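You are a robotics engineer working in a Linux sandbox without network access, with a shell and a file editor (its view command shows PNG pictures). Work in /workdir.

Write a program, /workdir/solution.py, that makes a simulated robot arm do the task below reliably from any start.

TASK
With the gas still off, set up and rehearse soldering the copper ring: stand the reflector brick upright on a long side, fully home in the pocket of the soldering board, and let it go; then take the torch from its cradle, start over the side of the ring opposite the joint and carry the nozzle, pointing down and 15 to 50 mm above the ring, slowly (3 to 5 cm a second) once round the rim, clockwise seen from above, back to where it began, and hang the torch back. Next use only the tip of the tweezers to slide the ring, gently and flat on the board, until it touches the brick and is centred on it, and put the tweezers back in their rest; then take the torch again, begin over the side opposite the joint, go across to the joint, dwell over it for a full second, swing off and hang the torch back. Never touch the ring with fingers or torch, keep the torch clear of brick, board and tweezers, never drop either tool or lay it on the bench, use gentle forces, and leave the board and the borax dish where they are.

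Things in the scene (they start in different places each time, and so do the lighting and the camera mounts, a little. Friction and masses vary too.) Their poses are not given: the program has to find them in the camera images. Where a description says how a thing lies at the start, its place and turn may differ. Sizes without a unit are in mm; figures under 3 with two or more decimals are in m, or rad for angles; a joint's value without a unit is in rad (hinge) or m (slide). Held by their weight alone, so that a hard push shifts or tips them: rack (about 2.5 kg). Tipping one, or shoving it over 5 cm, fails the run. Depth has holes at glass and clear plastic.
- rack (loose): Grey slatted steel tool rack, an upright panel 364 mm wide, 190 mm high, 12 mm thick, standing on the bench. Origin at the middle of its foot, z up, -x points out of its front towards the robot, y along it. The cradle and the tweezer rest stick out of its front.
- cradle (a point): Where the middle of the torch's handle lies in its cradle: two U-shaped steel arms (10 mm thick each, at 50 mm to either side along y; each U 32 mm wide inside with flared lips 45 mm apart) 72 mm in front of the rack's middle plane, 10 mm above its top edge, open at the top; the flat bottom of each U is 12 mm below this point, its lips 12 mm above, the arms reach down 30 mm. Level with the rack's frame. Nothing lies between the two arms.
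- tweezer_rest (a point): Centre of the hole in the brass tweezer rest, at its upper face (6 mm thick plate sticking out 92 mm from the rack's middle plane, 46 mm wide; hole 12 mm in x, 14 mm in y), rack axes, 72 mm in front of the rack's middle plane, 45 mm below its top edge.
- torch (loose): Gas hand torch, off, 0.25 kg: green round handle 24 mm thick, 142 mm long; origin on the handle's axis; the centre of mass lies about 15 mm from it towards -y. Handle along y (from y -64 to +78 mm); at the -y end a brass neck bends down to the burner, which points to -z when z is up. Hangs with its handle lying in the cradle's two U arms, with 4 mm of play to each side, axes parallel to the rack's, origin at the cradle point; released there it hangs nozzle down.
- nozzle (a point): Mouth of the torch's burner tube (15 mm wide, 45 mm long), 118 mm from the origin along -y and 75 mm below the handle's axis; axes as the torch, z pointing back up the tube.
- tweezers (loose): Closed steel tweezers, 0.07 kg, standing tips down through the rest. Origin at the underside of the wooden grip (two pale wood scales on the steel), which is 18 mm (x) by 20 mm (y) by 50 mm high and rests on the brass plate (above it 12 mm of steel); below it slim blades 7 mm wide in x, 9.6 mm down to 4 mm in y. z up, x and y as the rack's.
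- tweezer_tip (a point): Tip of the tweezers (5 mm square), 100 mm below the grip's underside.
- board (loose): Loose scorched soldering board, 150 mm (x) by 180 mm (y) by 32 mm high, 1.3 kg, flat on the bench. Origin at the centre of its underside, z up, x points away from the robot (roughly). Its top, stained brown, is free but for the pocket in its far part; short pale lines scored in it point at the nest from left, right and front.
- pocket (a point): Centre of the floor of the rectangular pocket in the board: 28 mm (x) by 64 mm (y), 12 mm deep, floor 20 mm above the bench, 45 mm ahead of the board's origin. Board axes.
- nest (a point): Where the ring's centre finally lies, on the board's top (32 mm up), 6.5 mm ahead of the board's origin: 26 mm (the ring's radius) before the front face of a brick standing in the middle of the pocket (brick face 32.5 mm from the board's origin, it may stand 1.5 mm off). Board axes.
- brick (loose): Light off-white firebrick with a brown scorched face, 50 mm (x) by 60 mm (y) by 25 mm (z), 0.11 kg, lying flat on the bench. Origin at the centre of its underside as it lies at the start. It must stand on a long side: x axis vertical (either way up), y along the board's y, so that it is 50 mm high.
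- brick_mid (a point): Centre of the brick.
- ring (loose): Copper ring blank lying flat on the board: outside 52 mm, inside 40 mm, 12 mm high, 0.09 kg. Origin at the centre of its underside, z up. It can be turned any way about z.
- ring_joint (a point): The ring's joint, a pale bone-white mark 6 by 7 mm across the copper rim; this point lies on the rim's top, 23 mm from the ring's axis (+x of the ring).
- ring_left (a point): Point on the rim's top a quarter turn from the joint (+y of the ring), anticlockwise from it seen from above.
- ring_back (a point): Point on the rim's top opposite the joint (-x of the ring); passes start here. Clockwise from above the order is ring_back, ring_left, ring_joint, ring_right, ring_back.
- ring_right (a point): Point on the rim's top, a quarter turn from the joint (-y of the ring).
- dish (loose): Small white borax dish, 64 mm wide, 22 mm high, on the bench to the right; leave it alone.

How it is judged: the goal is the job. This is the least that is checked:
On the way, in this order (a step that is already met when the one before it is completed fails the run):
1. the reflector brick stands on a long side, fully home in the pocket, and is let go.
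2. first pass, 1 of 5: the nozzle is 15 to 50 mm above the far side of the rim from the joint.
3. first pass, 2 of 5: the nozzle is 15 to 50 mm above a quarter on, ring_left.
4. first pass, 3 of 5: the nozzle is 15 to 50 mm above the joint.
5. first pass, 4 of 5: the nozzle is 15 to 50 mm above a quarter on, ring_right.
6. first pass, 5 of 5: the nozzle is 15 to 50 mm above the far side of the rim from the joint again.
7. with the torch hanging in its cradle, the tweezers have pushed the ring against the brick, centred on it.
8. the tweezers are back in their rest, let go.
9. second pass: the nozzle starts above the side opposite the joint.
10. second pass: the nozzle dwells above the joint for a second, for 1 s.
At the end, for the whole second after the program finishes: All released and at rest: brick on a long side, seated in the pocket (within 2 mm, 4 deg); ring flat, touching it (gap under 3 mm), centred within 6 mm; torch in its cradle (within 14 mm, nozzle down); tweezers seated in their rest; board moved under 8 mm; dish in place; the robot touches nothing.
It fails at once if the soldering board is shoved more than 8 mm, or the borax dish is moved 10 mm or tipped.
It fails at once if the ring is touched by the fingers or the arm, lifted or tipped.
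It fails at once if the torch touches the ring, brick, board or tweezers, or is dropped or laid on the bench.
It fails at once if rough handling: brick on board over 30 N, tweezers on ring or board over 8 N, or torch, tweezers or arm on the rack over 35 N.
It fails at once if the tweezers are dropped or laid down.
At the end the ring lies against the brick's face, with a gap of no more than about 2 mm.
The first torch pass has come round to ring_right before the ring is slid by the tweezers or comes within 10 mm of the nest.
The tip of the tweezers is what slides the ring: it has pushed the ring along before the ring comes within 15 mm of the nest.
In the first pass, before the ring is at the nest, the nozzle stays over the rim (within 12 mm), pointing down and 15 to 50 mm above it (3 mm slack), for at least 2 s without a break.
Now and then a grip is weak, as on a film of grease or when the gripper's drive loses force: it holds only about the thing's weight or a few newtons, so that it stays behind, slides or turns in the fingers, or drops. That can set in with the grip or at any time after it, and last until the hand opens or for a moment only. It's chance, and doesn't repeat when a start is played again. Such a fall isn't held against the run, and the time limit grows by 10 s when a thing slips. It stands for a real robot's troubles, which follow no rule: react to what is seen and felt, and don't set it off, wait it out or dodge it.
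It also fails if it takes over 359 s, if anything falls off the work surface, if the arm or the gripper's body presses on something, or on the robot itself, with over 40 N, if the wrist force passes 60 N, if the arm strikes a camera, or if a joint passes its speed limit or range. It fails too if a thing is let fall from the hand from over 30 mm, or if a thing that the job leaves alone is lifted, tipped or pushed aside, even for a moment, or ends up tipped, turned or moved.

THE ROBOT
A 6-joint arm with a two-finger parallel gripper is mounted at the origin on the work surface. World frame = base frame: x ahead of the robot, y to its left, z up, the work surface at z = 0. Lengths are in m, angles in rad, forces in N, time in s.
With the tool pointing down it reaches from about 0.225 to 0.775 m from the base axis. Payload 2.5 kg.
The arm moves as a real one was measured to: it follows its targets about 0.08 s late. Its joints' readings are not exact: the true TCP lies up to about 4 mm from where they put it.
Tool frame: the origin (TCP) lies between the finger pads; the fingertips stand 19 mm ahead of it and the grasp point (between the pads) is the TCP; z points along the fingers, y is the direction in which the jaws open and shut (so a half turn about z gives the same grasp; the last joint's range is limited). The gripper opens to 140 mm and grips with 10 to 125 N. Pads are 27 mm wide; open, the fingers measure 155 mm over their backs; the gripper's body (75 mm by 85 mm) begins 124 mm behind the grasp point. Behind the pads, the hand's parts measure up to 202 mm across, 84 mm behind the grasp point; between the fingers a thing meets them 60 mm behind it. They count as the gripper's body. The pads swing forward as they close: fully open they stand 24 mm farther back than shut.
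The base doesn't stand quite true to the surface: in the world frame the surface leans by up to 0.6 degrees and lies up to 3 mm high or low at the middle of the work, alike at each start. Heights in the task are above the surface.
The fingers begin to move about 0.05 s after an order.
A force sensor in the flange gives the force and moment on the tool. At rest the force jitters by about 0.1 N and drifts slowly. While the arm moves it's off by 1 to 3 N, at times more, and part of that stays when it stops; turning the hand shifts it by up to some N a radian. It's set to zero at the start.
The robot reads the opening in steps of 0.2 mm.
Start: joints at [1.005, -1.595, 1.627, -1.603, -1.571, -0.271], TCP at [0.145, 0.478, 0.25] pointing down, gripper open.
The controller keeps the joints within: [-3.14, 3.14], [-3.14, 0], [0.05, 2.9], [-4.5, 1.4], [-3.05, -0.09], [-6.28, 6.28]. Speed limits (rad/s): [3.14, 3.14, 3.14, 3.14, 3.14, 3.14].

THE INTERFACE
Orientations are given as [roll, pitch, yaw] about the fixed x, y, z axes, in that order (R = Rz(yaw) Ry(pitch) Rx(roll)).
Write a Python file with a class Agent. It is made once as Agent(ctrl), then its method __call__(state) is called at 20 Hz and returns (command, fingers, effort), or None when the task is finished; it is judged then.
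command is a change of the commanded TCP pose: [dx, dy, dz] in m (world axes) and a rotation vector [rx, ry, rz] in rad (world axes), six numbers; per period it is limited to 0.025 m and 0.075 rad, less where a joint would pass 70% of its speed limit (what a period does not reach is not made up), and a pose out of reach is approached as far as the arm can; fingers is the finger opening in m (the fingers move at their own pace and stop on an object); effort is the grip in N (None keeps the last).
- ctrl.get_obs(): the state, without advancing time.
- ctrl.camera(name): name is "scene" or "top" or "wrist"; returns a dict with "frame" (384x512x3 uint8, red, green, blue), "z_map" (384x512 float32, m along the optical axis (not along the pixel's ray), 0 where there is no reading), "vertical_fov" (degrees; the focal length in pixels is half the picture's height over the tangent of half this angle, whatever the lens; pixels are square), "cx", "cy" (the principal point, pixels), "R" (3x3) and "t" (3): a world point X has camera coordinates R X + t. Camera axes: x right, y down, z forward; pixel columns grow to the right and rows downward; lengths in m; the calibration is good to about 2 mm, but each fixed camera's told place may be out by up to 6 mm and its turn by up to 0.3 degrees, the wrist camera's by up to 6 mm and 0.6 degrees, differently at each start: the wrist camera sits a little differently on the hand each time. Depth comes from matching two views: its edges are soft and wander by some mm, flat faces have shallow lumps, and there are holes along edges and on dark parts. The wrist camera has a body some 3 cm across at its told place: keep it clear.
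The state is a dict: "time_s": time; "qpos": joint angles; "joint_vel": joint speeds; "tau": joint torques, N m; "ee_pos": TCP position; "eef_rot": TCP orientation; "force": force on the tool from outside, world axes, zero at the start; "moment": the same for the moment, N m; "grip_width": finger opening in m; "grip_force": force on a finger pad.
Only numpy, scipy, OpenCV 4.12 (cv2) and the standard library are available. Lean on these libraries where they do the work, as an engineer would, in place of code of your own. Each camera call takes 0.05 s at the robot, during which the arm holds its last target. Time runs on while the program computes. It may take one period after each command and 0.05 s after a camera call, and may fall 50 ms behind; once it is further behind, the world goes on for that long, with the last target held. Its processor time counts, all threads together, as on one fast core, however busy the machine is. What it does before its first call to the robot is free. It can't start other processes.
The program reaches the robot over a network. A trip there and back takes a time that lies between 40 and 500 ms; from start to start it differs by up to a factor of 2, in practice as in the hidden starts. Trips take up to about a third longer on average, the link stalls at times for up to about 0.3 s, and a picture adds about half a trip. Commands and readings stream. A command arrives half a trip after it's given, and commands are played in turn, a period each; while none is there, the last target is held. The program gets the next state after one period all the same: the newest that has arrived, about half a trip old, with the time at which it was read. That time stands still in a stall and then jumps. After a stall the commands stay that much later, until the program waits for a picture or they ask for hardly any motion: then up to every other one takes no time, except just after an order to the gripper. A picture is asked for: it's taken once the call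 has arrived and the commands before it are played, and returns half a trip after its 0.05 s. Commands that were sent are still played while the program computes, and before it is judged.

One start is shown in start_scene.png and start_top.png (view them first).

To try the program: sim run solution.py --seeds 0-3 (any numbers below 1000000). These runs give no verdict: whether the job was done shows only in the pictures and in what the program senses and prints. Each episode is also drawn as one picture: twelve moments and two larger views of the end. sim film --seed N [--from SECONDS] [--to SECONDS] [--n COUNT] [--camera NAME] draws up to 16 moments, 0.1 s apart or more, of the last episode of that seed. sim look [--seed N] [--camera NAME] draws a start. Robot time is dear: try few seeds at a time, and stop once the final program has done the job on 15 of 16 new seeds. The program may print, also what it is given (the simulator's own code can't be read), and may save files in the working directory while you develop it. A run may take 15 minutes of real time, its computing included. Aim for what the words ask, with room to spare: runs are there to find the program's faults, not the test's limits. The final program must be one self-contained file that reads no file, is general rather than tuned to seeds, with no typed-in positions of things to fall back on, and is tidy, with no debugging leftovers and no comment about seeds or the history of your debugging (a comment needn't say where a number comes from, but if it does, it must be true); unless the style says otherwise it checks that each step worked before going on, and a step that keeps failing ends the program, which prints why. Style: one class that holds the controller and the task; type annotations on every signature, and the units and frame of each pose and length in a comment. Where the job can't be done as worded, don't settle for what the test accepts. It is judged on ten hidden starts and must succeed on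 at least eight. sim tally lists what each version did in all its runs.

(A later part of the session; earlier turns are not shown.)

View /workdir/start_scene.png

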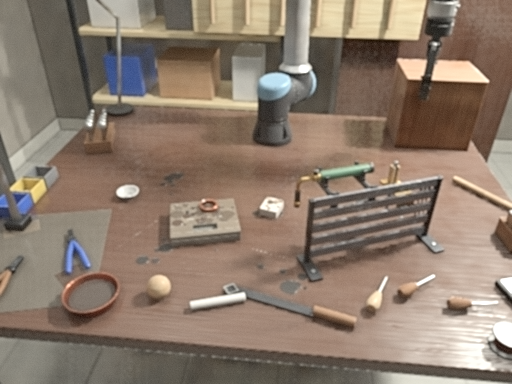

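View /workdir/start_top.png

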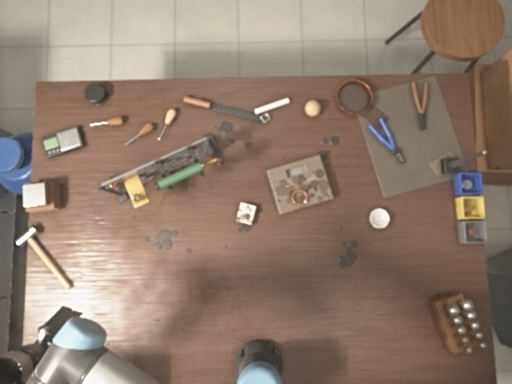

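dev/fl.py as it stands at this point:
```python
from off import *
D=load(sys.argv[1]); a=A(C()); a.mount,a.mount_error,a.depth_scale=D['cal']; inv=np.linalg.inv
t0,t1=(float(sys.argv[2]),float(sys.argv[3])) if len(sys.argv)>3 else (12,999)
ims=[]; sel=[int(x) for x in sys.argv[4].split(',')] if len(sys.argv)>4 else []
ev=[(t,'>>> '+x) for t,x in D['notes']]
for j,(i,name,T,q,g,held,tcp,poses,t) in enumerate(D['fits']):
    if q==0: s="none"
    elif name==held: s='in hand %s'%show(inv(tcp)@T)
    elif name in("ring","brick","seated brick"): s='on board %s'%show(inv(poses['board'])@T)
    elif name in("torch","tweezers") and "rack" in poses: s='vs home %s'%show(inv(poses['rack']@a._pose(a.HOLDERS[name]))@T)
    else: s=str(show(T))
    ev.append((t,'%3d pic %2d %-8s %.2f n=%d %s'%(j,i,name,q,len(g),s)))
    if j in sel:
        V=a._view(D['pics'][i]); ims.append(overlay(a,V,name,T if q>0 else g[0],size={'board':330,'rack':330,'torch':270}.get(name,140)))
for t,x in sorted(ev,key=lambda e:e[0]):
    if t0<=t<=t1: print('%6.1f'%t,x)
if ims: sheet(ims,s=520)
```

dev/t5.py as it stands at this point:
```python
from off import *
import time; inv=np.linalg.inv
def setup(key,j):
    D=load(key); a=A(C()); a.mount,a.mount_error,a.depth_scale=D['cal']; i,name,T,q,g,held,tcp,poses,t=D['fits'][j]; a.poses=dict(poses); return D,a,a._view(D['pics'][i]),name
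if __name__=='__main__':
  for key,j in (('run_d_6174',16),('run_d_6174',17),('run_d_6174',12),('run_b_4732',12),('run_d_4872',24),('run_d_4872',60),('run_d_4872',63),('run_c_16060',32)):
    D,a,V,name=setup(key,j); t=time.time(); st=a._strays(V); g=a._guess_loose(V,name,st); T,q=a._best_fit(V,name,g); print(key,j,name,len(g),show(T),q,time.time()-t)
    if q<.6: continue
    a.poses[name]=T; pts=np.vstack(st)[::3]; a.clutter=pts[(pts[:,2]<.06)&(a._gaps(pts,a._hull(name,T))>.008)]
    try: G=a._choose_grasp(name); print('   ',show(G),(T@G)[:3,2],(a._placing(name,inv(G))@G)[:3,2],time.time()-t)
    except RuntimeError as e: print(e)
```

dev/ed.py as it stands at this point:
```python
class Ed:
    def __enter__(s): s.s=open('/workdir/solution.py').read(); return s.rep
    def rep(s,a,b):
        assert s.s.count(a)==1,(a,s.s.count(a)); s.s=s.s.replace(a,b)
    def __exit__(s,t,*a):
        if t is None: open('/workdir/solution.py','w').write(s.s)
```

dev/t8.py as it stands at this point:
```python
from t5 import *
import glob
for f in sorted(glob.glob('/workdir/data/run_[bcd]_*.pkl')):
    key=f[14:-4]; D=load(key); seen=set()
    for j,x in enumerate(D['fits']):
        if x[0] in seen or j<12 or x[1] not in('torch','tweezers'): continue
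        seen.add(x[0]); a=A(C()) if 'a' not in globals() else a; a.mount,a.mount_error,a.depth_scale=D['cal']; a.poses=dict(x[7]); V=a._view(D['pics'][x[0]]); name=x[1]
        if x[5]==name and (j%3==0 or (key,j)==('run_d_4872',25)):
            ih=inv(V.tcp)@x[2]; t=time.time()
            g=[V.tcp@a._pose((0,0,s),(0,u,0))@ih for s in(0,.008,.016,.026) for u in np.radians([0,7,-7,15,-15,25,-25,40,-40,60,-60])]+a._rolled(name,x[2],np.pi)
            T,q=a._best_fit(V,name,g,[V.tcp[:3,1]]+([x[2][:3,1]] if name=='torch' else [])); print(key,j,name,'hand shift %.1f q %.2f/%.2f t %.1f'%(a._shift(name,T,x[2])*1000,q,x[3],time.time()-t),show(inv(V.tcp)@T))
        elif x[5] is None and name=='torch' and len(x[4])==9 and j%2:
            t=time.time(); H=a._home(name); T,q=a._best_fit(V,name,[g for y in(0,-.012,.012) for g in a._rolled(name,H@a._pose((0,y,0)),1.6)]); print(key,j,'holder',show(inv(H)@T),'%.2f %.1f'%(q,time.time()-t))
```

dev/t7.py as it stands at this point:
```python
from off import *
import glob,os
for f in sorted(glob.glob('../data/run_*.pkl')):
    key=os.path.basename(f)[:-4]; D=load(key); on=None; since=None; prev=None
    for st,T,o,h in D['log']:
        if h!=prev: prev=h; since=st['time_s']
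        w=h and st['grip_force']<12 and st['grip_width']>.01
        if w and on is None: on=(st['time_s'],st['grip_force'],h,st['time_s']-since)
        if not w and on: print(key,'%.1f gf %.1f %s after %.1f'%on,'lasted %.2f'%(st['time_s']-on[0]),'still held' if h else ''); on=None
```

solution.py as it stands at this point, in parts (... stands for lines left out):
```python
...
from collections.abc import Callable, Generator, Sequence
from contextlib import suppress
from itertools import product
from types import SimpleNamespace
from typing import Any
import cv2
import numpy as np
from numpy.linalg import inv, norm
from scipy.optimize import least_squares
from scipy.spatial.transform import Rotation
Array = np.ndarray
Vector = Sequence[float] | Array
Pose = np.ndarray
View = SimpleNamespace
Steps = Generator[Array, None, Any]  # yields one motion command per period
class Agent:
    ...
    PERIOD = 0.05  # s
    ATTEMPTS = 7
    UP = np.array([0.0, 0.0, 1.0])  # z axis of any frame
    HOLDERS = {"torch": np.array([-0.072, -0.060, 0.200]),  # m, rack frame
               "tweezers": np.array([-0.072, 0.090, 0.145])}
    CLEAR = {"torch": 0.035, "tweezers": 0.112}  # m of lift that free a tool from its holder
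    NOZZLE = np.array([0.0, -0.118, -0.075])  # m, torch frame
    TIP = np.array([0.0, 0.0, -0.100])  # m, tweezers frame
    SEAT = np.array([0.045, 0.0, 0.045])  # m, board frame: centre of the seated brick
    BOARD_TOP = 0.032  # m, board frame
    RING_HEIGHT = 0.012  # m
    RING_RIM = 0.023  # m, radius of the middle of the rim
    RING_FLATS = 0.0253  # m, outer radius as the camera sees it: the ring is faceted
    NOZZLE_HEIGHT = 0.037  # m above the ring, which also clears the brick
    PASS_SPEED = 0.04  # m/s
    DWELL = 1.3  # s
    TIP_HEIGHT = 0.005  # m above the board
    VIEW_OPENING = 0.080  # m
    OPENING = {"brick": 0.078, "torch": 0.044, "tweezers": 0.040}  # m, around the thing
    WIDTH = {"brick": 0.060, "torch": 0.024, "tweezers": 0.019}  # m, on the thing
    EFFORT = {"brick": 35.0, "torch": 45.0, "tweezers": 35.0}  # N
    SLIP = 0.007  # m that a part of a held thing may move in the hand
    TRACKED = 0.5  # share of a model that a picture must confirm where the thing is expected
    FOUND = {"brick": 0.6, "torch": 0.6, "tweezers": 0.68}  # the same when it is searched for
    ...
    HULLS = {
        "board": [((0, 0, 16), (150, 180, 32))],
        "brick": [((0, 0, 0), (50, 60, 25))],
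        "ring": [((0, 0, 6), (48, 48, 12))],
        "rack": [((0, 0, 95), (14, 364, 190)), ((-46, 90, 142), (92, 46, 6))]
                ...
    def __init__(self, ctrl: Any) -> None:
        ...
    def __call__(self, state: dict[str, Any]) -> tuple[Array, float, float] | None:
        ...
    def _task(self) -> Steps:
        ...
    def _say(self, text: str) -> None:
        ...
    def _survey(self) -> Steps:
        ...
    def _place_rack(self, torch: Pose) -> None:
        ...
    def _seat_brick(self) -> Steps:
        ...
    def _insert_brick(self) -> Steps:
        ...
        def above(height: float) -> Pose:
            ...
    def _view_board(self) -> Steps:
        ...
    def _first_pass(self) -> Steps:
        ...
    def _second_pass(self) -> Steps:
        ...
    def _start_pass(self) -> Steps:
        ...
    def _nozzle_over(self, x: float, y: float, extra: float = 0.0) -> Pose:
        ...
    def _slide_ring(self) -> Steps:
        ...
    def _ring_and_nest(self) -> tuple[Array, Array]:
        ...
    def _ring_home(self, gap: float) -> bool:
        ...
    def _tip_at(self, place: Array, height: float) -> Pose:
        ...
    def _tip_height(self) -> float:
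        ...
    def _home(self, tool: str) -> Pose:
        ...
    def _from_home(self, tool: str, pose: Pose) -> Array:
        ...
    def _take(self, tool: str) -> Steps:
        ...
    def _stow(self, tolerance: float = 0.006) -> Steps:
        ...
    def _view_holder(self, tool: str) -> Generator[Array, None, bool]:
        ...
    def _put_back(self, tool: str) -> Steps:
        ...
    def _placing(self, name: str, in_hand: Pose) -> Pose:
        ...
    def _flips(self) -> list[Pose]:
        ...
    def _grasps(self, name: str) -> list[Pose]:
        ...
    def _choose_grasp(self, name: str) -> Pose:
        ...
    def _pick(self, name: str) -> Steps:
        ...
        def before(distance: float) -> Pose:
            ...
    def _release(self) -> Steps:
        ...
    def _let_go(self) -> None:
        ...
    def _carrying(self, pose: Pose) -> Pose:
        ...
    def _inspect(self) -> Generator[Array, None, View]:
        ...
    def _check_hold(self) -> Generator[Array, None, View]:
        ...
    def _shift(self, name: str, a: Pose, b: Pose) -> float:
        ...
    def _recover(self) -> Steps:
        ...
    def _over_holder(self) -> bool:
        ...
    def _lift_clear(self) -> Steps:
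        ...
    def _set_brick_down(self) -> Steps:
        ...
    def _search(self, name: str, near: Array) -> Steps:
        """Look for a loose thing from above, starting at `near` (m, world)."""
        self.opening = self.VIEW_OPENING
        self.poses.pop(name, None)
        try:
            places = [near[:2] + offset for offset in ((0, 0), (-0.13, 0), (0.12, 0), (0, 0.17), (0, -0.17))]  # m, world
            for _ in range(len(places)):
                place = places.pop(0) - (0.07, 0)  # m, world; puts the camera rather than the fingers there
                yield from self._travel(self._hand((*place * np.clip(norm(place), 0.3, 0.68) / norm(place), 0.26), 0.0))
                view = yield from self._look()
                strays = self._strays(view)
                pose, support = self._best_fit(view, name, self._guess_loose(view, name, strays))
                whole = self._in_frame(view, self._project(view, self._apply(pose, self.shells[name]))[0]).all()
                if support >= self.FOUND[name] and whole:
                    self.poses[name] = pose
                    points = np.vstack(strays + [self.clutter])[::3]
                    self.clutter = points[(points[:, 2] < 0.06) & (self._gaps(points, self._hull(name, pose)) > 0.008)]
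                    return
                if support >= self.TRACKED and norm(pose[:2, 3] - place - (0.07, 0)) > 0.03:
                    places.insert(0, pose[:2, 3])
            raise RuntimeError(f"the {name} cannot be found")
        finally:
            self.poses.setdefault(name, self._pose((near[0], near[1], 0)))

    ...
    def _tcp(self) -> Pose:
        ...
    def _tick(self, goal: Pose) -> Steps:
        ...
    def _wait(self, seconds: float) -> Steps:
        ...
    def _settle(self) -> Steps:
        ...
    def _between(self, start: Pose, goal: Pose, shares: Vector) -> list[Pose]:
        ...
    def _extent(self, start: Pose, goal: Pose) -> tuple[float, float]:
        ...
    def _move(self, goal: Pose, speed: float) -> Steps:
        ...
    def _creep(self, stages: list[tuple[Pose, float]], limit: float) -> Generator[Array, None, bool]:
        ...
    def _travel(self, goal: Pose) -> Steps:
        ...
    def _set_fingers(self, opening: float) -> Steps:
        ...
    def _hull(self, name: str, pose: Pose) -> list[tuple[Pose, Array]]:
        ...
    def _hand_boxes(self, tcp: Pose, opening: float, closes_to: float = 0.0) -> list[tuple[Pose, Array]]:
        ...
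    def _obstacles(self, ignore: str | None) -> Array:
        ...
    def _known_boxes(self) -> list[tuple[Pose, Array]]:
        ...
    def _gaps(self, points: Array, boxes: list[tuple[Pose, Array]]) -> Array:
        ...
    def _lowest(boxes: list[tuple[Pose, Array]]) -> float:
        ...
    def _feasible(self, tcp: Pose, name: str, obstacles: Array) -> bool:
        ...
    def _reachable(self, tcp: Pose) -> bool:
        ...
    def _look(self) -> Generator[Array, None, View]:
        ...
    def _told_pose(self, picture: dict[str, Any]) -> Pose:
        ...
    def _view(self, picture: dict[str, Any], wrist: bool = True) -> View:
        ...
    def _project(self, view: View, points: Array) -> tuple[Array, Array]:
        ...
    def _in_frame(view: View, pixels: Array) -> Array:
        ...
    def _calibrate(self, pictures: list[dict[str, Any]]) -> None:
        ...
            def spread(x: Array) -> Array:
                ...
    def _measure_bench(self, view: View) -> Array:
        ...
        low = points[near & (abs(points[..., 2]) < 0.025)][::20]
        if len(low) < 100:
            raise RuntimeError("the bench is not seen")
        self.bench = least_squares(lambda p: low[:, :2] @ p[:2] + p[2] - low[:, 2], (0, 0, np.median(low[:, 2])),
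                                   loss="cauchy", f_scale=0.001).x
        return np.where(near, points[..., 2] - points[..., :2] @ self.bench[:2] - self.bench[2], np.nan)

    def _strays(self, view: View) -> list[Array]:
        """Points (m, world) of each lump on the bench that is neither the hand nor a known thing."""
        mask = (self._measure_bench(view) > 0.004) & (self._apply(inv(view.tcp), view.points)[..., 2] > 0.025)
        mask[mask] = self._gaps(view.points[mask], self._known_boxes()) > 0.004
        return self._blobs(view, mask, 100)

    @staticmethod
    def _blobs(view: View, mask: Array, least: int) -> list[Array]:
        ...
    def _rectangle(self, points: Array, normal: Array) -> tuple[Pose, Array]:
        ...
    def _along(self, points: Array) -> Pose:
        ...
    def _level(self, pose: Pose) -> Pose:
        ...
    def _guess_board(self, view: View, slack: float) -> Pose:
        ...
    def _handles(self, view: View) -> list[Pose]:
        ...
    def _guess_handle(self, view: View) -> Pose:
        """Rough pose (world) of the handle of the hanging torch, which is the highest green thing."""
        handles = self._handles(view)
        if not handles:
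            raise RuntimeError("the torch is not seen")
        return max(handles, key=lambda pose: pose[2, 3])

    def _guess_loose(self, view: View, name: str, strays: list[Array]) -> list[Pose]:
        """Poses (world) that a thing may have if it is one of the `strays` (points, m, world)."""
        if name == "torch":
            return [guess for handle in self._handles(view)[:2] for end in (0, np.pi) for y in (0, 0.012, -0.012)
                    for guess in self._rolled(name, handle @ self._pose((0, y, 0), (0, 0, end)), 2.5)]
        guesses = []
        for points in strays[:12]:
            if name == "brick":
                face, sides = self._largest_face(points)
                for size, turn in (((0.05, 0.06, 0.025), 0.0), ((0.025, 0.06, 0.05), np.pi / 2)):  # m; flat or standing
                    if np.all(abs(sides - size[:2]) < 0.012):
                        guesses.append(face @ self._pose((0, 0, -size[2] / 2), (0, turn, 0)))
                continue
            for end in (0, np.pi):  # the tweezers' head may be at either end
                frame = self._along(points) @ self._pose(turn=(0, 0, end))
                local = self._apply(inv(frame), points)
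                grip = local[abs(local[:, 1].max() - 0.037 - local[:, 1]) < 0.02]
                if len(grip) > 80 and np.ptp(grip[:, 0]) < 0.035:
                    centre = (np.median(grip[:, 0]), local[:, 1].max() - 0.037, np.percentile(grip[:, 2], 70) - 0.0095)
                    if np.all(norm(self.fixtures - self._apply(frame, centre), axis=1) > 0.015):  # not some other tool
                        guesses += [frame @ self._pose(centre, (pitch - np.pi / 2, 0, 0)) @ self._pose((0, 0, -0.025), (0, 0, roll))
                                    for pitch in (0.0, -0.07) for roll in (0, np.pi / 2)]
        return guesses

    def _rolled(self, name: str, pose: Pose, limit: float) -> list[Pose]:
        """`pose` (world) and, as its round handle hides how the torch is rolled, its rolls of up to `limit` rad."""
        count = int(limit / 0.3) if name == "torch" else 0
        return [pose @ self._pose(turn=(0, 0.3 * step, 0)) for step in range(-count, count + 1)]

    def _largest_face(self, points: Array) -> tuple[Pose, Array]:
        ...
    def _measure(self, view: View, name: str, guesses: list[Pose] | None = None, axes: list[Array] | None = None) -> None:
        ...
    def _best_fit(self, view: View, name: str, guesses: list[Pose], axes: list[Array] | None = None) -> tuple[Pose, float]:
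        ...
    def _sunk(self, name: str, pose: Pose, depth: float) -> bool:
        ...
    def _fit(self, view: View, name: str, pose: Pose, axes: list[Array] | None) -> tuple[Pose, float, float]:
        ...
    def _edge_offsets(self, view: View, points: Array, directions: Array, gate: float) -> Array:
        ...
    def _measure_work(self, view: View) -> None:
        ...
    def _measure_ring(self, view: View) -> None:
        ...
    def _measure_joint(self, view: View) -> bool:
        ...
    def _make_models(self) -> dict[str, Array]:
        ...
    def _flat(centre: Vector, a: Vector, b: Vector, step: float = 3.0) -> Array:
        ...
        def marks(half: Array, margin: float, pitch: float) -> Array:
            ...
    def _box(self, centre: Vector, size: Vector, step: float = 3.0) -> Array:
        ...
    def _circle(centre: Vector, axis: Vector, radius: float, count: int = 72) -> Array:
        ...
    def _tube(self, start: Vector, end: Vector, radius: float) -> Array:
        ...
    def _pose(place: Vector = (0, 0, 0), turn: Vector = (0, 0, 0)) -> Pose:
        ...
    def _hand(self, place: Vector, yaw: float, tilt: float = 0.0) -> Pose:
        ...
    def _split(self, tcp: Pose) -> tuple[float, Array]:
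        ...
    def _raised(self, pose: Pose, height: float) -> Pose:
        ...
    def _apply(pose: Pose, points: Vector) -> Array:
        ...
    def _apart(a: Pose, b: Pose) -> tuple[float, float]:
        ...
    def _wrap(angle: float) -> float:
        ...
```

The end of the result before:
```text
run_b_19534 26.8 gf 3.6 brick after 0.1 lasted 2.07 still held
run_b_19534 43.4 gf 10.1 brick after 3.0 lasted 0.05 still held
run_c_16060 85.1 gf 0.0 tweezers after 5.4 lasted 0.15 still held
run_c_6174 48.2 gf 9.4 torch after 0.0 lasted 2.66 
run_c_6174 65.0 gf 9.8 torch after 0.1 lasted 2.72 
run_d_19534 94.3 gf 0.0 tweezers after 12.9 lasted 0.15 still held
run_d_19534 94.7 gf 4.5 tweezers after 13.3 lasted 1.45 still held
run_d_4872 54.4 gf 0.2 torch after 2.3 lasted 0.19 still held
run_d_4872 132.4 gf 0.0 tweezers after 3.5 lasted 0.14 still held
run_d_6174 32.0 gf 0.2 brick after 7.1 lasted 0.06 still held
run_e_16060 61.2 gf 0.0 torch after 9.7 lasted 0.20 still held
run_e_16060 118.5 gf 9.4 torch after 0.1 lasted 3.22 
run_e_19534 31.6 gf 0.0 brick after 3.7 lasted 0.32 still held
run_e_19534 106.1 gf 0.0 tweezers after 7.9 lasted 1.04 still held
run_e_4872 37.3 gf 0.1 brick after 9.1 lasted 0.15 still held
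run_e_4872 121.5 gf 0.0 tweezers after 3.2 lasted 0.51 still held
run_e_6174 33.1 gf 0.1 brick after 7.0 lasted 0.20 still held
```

```bash
cd /workdir/dev && python fl.py run_e_19534 100 140 | head -30; python - <<'E'
from t5 import *
D=load('run_e_19534'); print(len(D['pics']))
ims=[cv2.resize(np.ascontiguousarray(D['pics'][i]['frame'][...,::-1]),None,fx=1.3,fy=1.3) for i in (22,23,24,26)]
cv2.imwrite('/workdir/pics/a.png',np.vstack([np.hstack(ims[:2]),np.hstack(ims[2:])]))
E
```

View /workdir/pics/a.png

```text
 100.9  33 pic 20 tweezers 0.81 n=2 in hand [ -0.94  -0.27  30.88 179.46   0.   -90.  ]
 105.2 >>> INJECT
 106.1 >>> slide the ring: the tweezers slipped
 106.7 >>> slide the ring: the tweezers cannot be made out in the hand
 106.7  34 pic 21 tweezers 0.00 n=2 none
 106.7  35 pic 21 tweezers 0.00 n=45 none
 107.2 >>> slide the ring: the tweezers slipped
 107.2 >>> the tweezers left the hand
 111.1  36 pic 22 tweezers 0.00 n=0 none
 113.2  37 pic 23 tweezers 0.00 n=0 none
 116.0  38 pic 24 tweezers 0.00 n=16 none
 118.5  39 pic 25 tweezers 0.00 n=0 none
 121.4 >>> slide the ring: the tweezers cannot be found
 121.4  40 pic 26 tweezers 0.00 n=8 none
 123.8  41 pic 27 tweezers 0.00 n=0 none
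 126.0  42 pic 28 tweezers 0.00 n=0 none
 128.5  43 pic 29 tweezers 0.38 n=16 vs home [ -17.23 -790.75 -141.28 -122.15   87.18   84.  ]
 131.1  44 pic 30 tweezers 0.00 n=0 none
 133.9 >>> slide the ring: the tweezers cannot be found
 133.9  45 pic 31 tweezers 0.00 n=8 none
 136.3  46 pic 32 tweezers 0.00 n=0 none
 138.5  47 pic 33 tweezers 0.00 n=0 none
42
```

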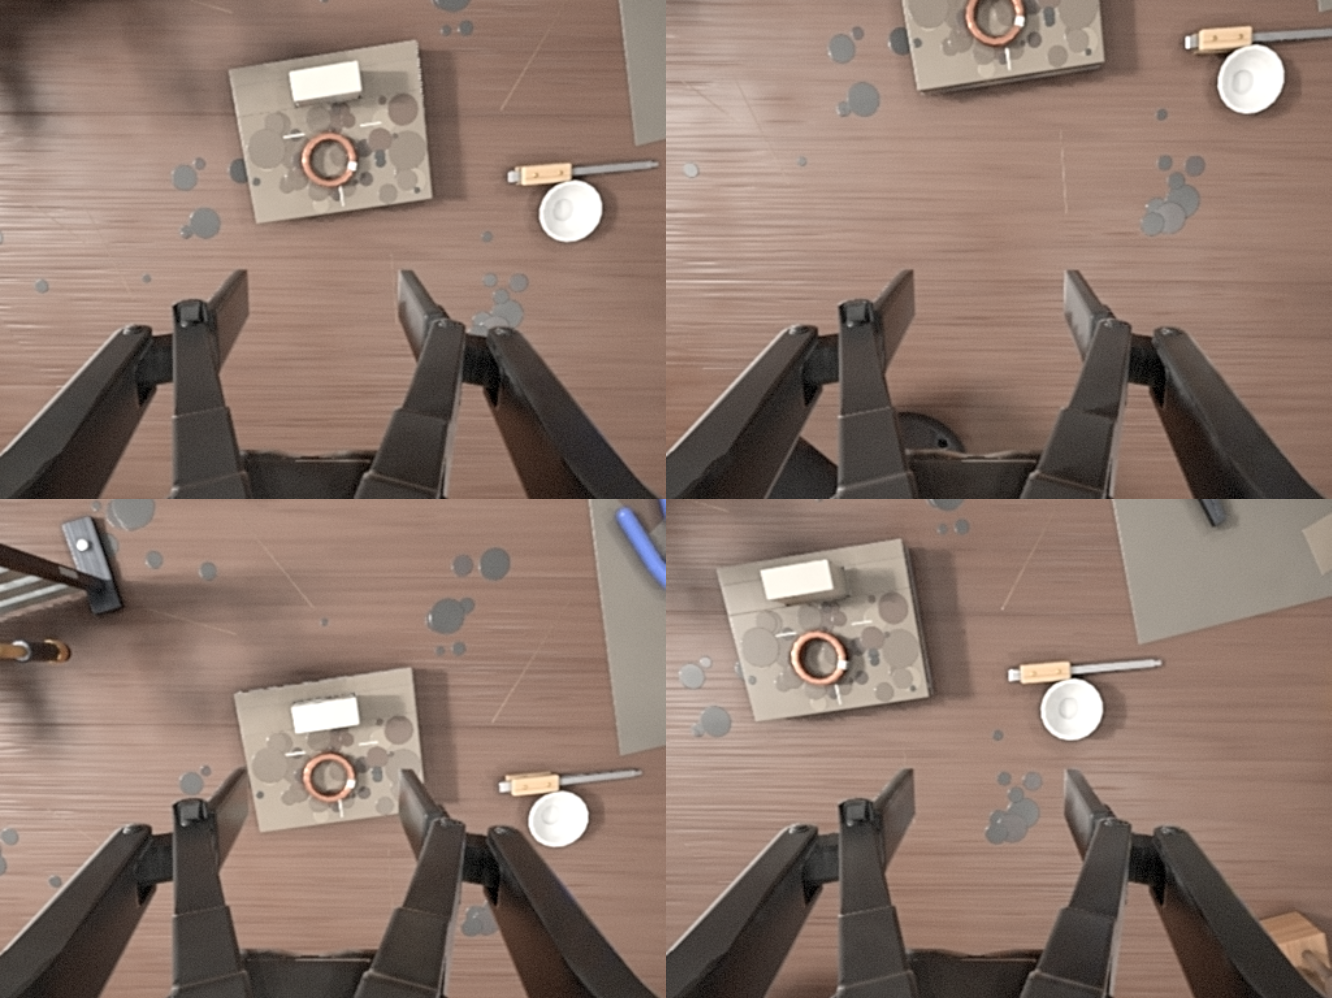

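```bash
cd /workdir/dev && python - <<'E'
from ed import Ed
with Ed() as rep:
    rep('''                strays = self._strays(view)
                pose, support = self._best_fit(view, name, self._guess_loose(view, name, strays))
''','''                strays = self._strays(view)
                pose, support = self._best_fit(view, name, self._guess_loose(view, name, strays))
''')
    rep('''                    points = np.vstack(strays + [self.clutter])[::3]
''','''                    points = np.vstack(self._blobs(view, strays, 100) + [self.clutter])[::3]
''')
    rep('''    def _strays(self, view: View) -> list[Array]:
        """Points (m, world) of each lump on the bench that is neither the hand nor a known thing."""''','''    def _strays(self, view: View) -> Array:
        """Mask of the pixels above the bench that show neither the hand nor a known thing."""''')
    rep('''        return self._blobs(view, mask, 100)

''','''        return mask

''')
    s=open('/workdir/solution.py').read()
    a=s.index('    def _guess_loose'); b=s.index('    def _rolled')
    rep(s[a:b],'''    def _guess_loose(self, view: View, name: str, strays: Array) -> list[Pose]:
        """Poses (world) that a thing may have if it is among the pixels of the mask `strays`."""
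        if name == "torch":
            return [guess for handle in self._handles(view)[:2] for end in (0, np.pi) for y in (0, 0.012, -0.012)
                    for guess in self._rolled(name, handle @ self._pose((0, y, 0), (0, 0, end)), 2.5)]
        if name == "brick":  # flat or standing
            ways = [((0.05, 0.06), self._pose((0, 0, -0.0125))),
                    ((0.025, 0.06), self._pose((0, 0, -0.025), (0, np.pi / 2, 0)))]
        else:  # by the wooden grip, with the blades at either end
            strays = strays & (view.colour[..., 0] > 1.2 * view.colour[..., 2])
            ways = [((0.019, 0.05), self._pose((0, 0, -0.0095), (end * np.pi / 2, 0, 0))
                     @ self._pose((0, 0, -0.025), (0, 0, roll))) for end in (-1, 1) for roll in (0, np.pi / 2)]
        guesses = []
        for points in self._blobs(view, strays, 100)[:12]:
            face, sides = self._largest_face(points)
            if name == "brick" or np.all(norm(self.fixtures - face[:3, 3], axis=1) > 0.008):  # not some other tool
                guesses += [face @ pose for size, pose in ways if np.all(abs(sides - size) < 0.012)]
        return guesses

''')
E
cat > t8.py <<'E'
from t5 import *
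import glob,os
for f in sorted(glob.glob('../data/run_*.pkl')):
    key=os.path.basename(f)[:-4]; D=load(key)
    for j,(i,name,T,q,g,held,tcp,poses,t) in enumerate(D['fits']):
        if name in('tweezers','brick') and not held and name not in poses:
            a=A(C()); a.mount,a.mount_error,a.depth_scale=D['cal']; a.poses=dict(poses); V=a._view(D['pics'][i])
            top=a._view(D['pics'][0],False); P=a.poses; 
            pts=np.vstack(a._blobs(top,a._measure_bench(top)>.01,20)); a.fixtures=pts[a._gaps(pts,a._known_boxes())>.03]
            t0=time.time(); st=a._strays(V); g=a._guess_loose(V,name,st); T2,q2=a._best_fit(V,name,g); out=''
            if q2>=a.FOUND[name]:
                a.poses[name]=T2; pts=np.vstack(a._blobs(V,st,100))[::3]; a.clutter=pts[(pts[:,2]<.06)&(a._gaps(pts,a._hull(name,T2))>.008)]
                try: out=show(a._choose_grasp(name))
                except RuntimeError as e: out=e
            print(key,j,name,'old %.2f new %.2f n=%d'%(q,q2,len(g)),show(T2),out,'%.2f'%(time.time()-t0))
E
python t8.py
```

```text
run_a_16060 10 brick old 0.89 new 0.88 n=2 [461.08 110.95  14.45  -1.13   0.97 -73.72] [ 14.   -0.   12.5 180.   45.   -0. ] 0.07
run_a_6174 10 brick old 0.80 new 0.80 n=3 [421.4   28.04  14.77  -1.51   1.71 -86.95] [ 14.   -0.   12.5 180.   45.   -0. ] 0.07
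run_b_150 12 brick old 0.84 new 0.84 n=3 [417.21  18.64  14.97   1.58  -0.5   70.68] [-14.    0.   12.5 180.   45.  180. ] 0.06
run_b_150 49 tweezers old 0.37 new 0.00 n=0 [0. 0. 0. 0. 0. 0.]  0.04
run_b_150 50 tweezers old 0.66 new 0.00 n=0 [0. 0. 0. 0. 0. 0.]  0.03
run_b_150 51 tweezers old 0.42 new 0.00 n=0 [0. 0. 0. 0. 0. 0.]  0.02
run_b_150 52 tweezers old 0.61 new 0.00 n=0 [0. 0. 0. 0. 0. 0.]  0.02
run_b_150 54 tweezers old 0.55 new 0.00 n=0 [0. 0. 0. 0. 0. 0.]  0.02
run_b_150 55 tweezers old 0.45 new 0.00 n=0 [0. 0. 0. 0. 0. 0.]  0.02
run_b_150 56 tweezers old 0.51 new 0.00 n=0 [0. 0. 0. 0. 0. 0.]  0.03
run_b_150 57 tweezers old 0.67 new 0.00 n=0 [0. 0. 0. 0. 0. 0.]  0.02
run_b_150 59 tweezers old 0.54 new 0.00 n=0 [0. 0. 0. 0. 0. 0.]  0.02
run_b_150 60 tweezers old 0.57 new 0.00 n=0 [0. 0. 0. 0. 0. 0.]  0.02
run_b_150 61 tweezers old 0.55 new 0.00 n=0 [0. 0. 0. 0. 0. 0.]  0.03
run_b_150 62 tweezers old 0.69 new 0.00 n=0 [0. 0. 0. 0. 0. 0.]  0.02
run_b_19534 12 brick old 0.84 new 0.83 n=3 [448.52  66.03  14.85  -1.62   0.66 -79.56] [ 14.   -0.   12.5 180.   45.   -0. ] 0.06
run_b_19534 15 brick old 0.84 new 0.84 n=1 [438.24  63.76  14.75  -0.85  -0.38 -89.44] [ 14.   -0.   12.5 180.   45.   -0. ] 0.05
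run_b_19534 20 brick old 0.83 new 0.83 n=1 [447.99  64.95  14.84  -0.99  -0.31 -79.24] [ 14.   -0.   12.5 180.   45.   -0. ] 0.06
run_b_4732 12 brick old 0.86 new 0.86 n=1 [417.53 159.13  14.84   1.83  -0.31  80.48] [-14.    0.   12.5 180.   45.  180. ] 0.06
run_b_4732 13 brick old 0.82 new 0.81 n=1 [418.56 158.58  15.35   0.43  -0.05  81.46] [-14.    0.   12.5 180.   45.  180. ] 0.05
run_b_4872 12 brick old 0.90 new 0.90 n=2 [446.58 136.53  14.52   1.56   0.11  78.38] [-14.    0.   12.5 180.   45.  180. ] 0.06
run_c_16060 12 brick old 0.81 new 0.81 n=1 [460.78 111.21  14.89  -1.45   1.45 -73.54] [ 14.   -0.   12.5 180.   45.   -0. ] 0.06
run_c_16060 32 tweezers old 0.79 new 0.76 n=4 [502.09  75.33  11.78  85.64  -0.66  10.02] [   0.     16.48   30.   -180.    -45.    -90.  ] 0.12
run_c_6174 12 brick old 0.79 new 0.79 n=2 [421.03  27.88  15.02  -1.78   1.11 -87.25] [ 14.   -0.   12.5 180.   45.   -0. ] 0.06
run_d_19534 12 brick old 0.83 new 0.83 n=1 [448.76  65.9   14.6   -0.99   0.12 -79.68] [ 14.   -0.   12.5 180.   45.   -0. ] 0.07
run_d_4872 12 brick old 0.92 new 0.92 n=2 [446.65 136.4   14.08   1.43  -0.07  78.08] [-14.    0.   12.5 180.   45.  180. ] 0.06
run_d_4872 48 tweezers old 0.18 new 0.00 n=0 [0. 0. 0. 0. 0. 0.]  0.03
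run_d_4872 49 tweezers old 0.00 new 0.00 n=0 [0. 0. 0. 0. 0. 0.]  0.03
run_d_4872 50 tweezers old 0.44 new 0.00 n=0 [0. 0. 0. 0. 0. 0.]  0.04
run_d_4872 51 tweezers old 0.38 new 0.00 n=0 [0. 0. 0. 0. 0. 0.]  0.04
run_d_4872 52 tweezers old 0.06 new 0.00 n=0 [0. 0. 0. 0. 0. 0.]  0.04
run_d_4872 53 tweezers old 0.09 new 0.00 n=0 [0. 0. 0. 0. 0. 0.]  0.03
run_d_4872 54 tweezers old 0.00 new 0.00 n=0 [0. 0. 0. 0. 0. 0.]  0.03
run_d_4872 55 tweezers old 0.45 new 0.00 n=0 [0. 0. 0. 0. 0. 0.]  0.04
run_d_4872 56 tweezers old 0.39 new 0.00 n=0 [0. 0. 0. 0. 0. 0.]  0.06
run_d_4872 57 tweezers old 0.46 new 0.00 n=0 [0. 0. 0. 0. 0. 0.]  0.04
run_d_4872 58 tweezers old 0.38 new 0.00 n=0 [0. 0. 0. 0. 0. 0.]  0.03
run_d_4872 59 tweezers old 0.00 new 0.00 n=0 [0. 0. 0. 0. 0. 0.]  0.04
run_d_4872 60 tweezers old 0.64 new 0.00 n=0 [0. 0. 0. 0. 0. 0.]  0.05
run_d_4872 61 tweezers old 0.35 new 0.00 n=0 [0. 0. 0. 0. 0. 0.]  0.08
run_d_4872 62 tweezers old 0.00 new 0.00 n=0 [0. 0. 0. 0. 0. 0.]  0.11
run_d_4872 63 tweezers old 0.64 new 0.00 n=0 [0. 0. 0. 0. 0. 0.]  0.04
run_d_4872 64 tweezers old 0.62 new 0.04 n=4 [ 547.95 -241.23   19.14  108.54   62.37  -52.89]  0.11
run_d_4872 65 tweezers old 0.63 new 0.00 n=0 [0. 0. 0. 0. 0. 0.]  0.04
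run_d_6174 12 brick old 0.82 new 0.82 n=2 [421.13  27.52  14.83  -0.9    0.71 -87.23] [ 14.   -0.   12.5 180.   45.   -0. ] 0.06
run_d_6174 16 brick old 0.61 new 0.59 n=2 [ 606.93 -238.18   25.12  -41.67   88.25  -59.62]  0.06
run_d_6174 17 brick old 0.73 new 0.73 n=2 [ 611.78 -239.02   25.37 -138.13   88.98 -155.75] [-14.   0.   5. 180.  70. 180.] 0.06
run_d_6174 18 brick old 0.72 new 0.73 n=2 [ 612.19 -239.65   25.46  -64.66   88.43  -82.24] [-14.   0.   5. 180.  70. 180.] 0.07
run_d_6174 19 brick old 0.75 new 0.75 n=2 [ 611.32 -238.98   25.7  -167.62   88.17  174.93] [-14.   0.   5. 180.  70. 180.] 0.07
run_d_6174 20 brick old 0.77 new 0.77 n=2 [ 611.42 -238.88   25.28 -169.99   88.4   172.31] [-14.   0.   5. 180.  70. 180.] 0.07
run_e_16060 12 brick old 0.82 new 0.82 n=1 [460.88 111.35  14.91  -1.14   1.43 -73.61] [ 14.   -0.   12.5 180.   45.   -0. ] 0.06
run_e_19534 12 brick old 0.85 new 0.85 n=1 [448.79  65.84  14.64  -1.     0.15 -79.55] [ 14.   -0.   12.5 180.   45.   -0. ] 0.06
run_e_19534 14 brick old 0.88 new 0.88 n=2 [509.17  40.26  13.38  -0.81   0.57 -74.08] [ 14.   -0.   12.5 180.   45.   -0. ] 0.06
run_e_19534 36 tweezers old 0.00 new 0.51 n=4 [ 483.41 -304.77   14.27   92.45    2.91    1.79]  0.10
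run_e_19534 37 tweezers old 0.00 new 0.74 n=4 [ 486.61 -354.47   10.05  -85.84   -2.26    4.47] the tweezers cannot be gripped there 0.14
run_e_19534 38 tweezers old 0.00 new 0.85 n=4 [ 486.56 -356.07   12.15  -85.75    4.49    5.25] the tweezers cannot be gripped there 0.15
run_e_19534 39 tweezers old 0.00 new 0.00 n=0 [0. 0. 0. 0. 0. 0.]  0.03
run_e_19534 40 tweezers old 0.00 new 0.56 n=4 [ 486.31 -353.68   10.16  -84.52    5.92    5.36]  0.10
run_e_19534 41 tweezers old 0.00 new 0.68 n=4 [ 486.49 -353.46   12.16   20.58   85.03  115.33] the tweezers cannot be gripped there 0.13
run_e_19534 42 tweezers old 0.00 new 0.71 n=4 [ 486.71 -354.02    9.81  -85.6    -2.52    4.46] the tweezers cannot be gripped there 0.14
run_e_19534 43 tweezers old 0.38 new 0.85 n=4 [ 486.55 -355.47   12.15  -85.91    4.27    5.18] the tweezers cannot be gripped there 0.15
run_e_19534 44 tweezers old 0.00 new 0.08 n=4 [ 520.42 -205.55   20.03   81.43   53.5   -96.07]  0.10
run_e_19534 45 tweezers old 0.00 new 0.79 n=4 [ 487.3  -353.99   10.71  -85.82   -0.29    4.51] the tweezers cannot be gripped there 0.14
run_e_19534 46 tweezers old 0.00 new 0.68 n=4 [ 486.74 -355.15   11.15  -86.63    2.69    4.91] the tweezers cannot be gripped there 0.13
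run_e_19534 47 tweezers old 0.00 new 0.67 n=4 [ 486.66 -354.45   10.26  -86.07   -2.83    4.38]  0.13
run_e_19534 48 tweezers old 0.39 new 0.84 n=4 [ 486.55 -355.87   11.92  -85.9     4.11    5.15] the tweezers cannot be gripped there 0.21
run_e_19534 49 tweezers old 0.00 new 0.00 n=0 [0. 0. 0. 0. 0. 0.]  0.03
run_e_19534 50 tweezers old 0.00 new 0.62 n=4 [ 487.05 -353.58   10.35  -84.47    0.88    4.47]  0.10
run_e_19534 51 tweezers old 0.00 new 0.63 n=4 [ 484.37 -353.55   10.46  -83.44    6.09    2.47]  0.10
run_e_19534 52 tweezers old 0.00 new 0.72 n=4 [ 486.57 -354.49   10.2   -85.85   -2.16    4.48] the tweezers cannot be gripped there 0.20
run_e_19534 53 tweezers old 0.37 new 0.82 n=4 [ 486.6  -354.78   12.36  -85.94    4.06    5.23] the tweezers cannot be gripped there 0.15
run_e_19534 54 tweezers old 0.00 new 0.00 n=0 [0. 0. 0. 0. 0. 0.]  0.03
run_e_19534 55 tweezers old 0.00 new 0.78 n=4 [ 487.29 -354.07   10.53  -85.58   -0.05    4.5 ] the tweezers cannot be gripped there 0.27
run_e_4872 12 brick old 0.89 new 0.89 n=1 [446.61 136.44  14.33   1.75   0.38  78.3 ] [-14.    0.   12.5 180.   45.  180. ] 0.07
run_e_4872 21 brick old 0.84 new 0.84 n=1 [450.15 150.2   15.05   0.69  -0.08  77.69] [-14.    0.   12.5 180.   45.  180. ] 0.06
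run_e_6174 12 brick old 0.80 new 0.80 n=2 [421.1   27.6   14.74  -1.21   0.5  -87.13] [ 14.   -0.   12.5 180.   45.   -0. ] 0.06
run_e_6174 16 brick old 0.83 new 0.83 n=2 [ 578.4  -219.58   44.94   -0.03    0.43    7.34] [-14.    0.   12.5 180.   45.  180. ] 0.07
```

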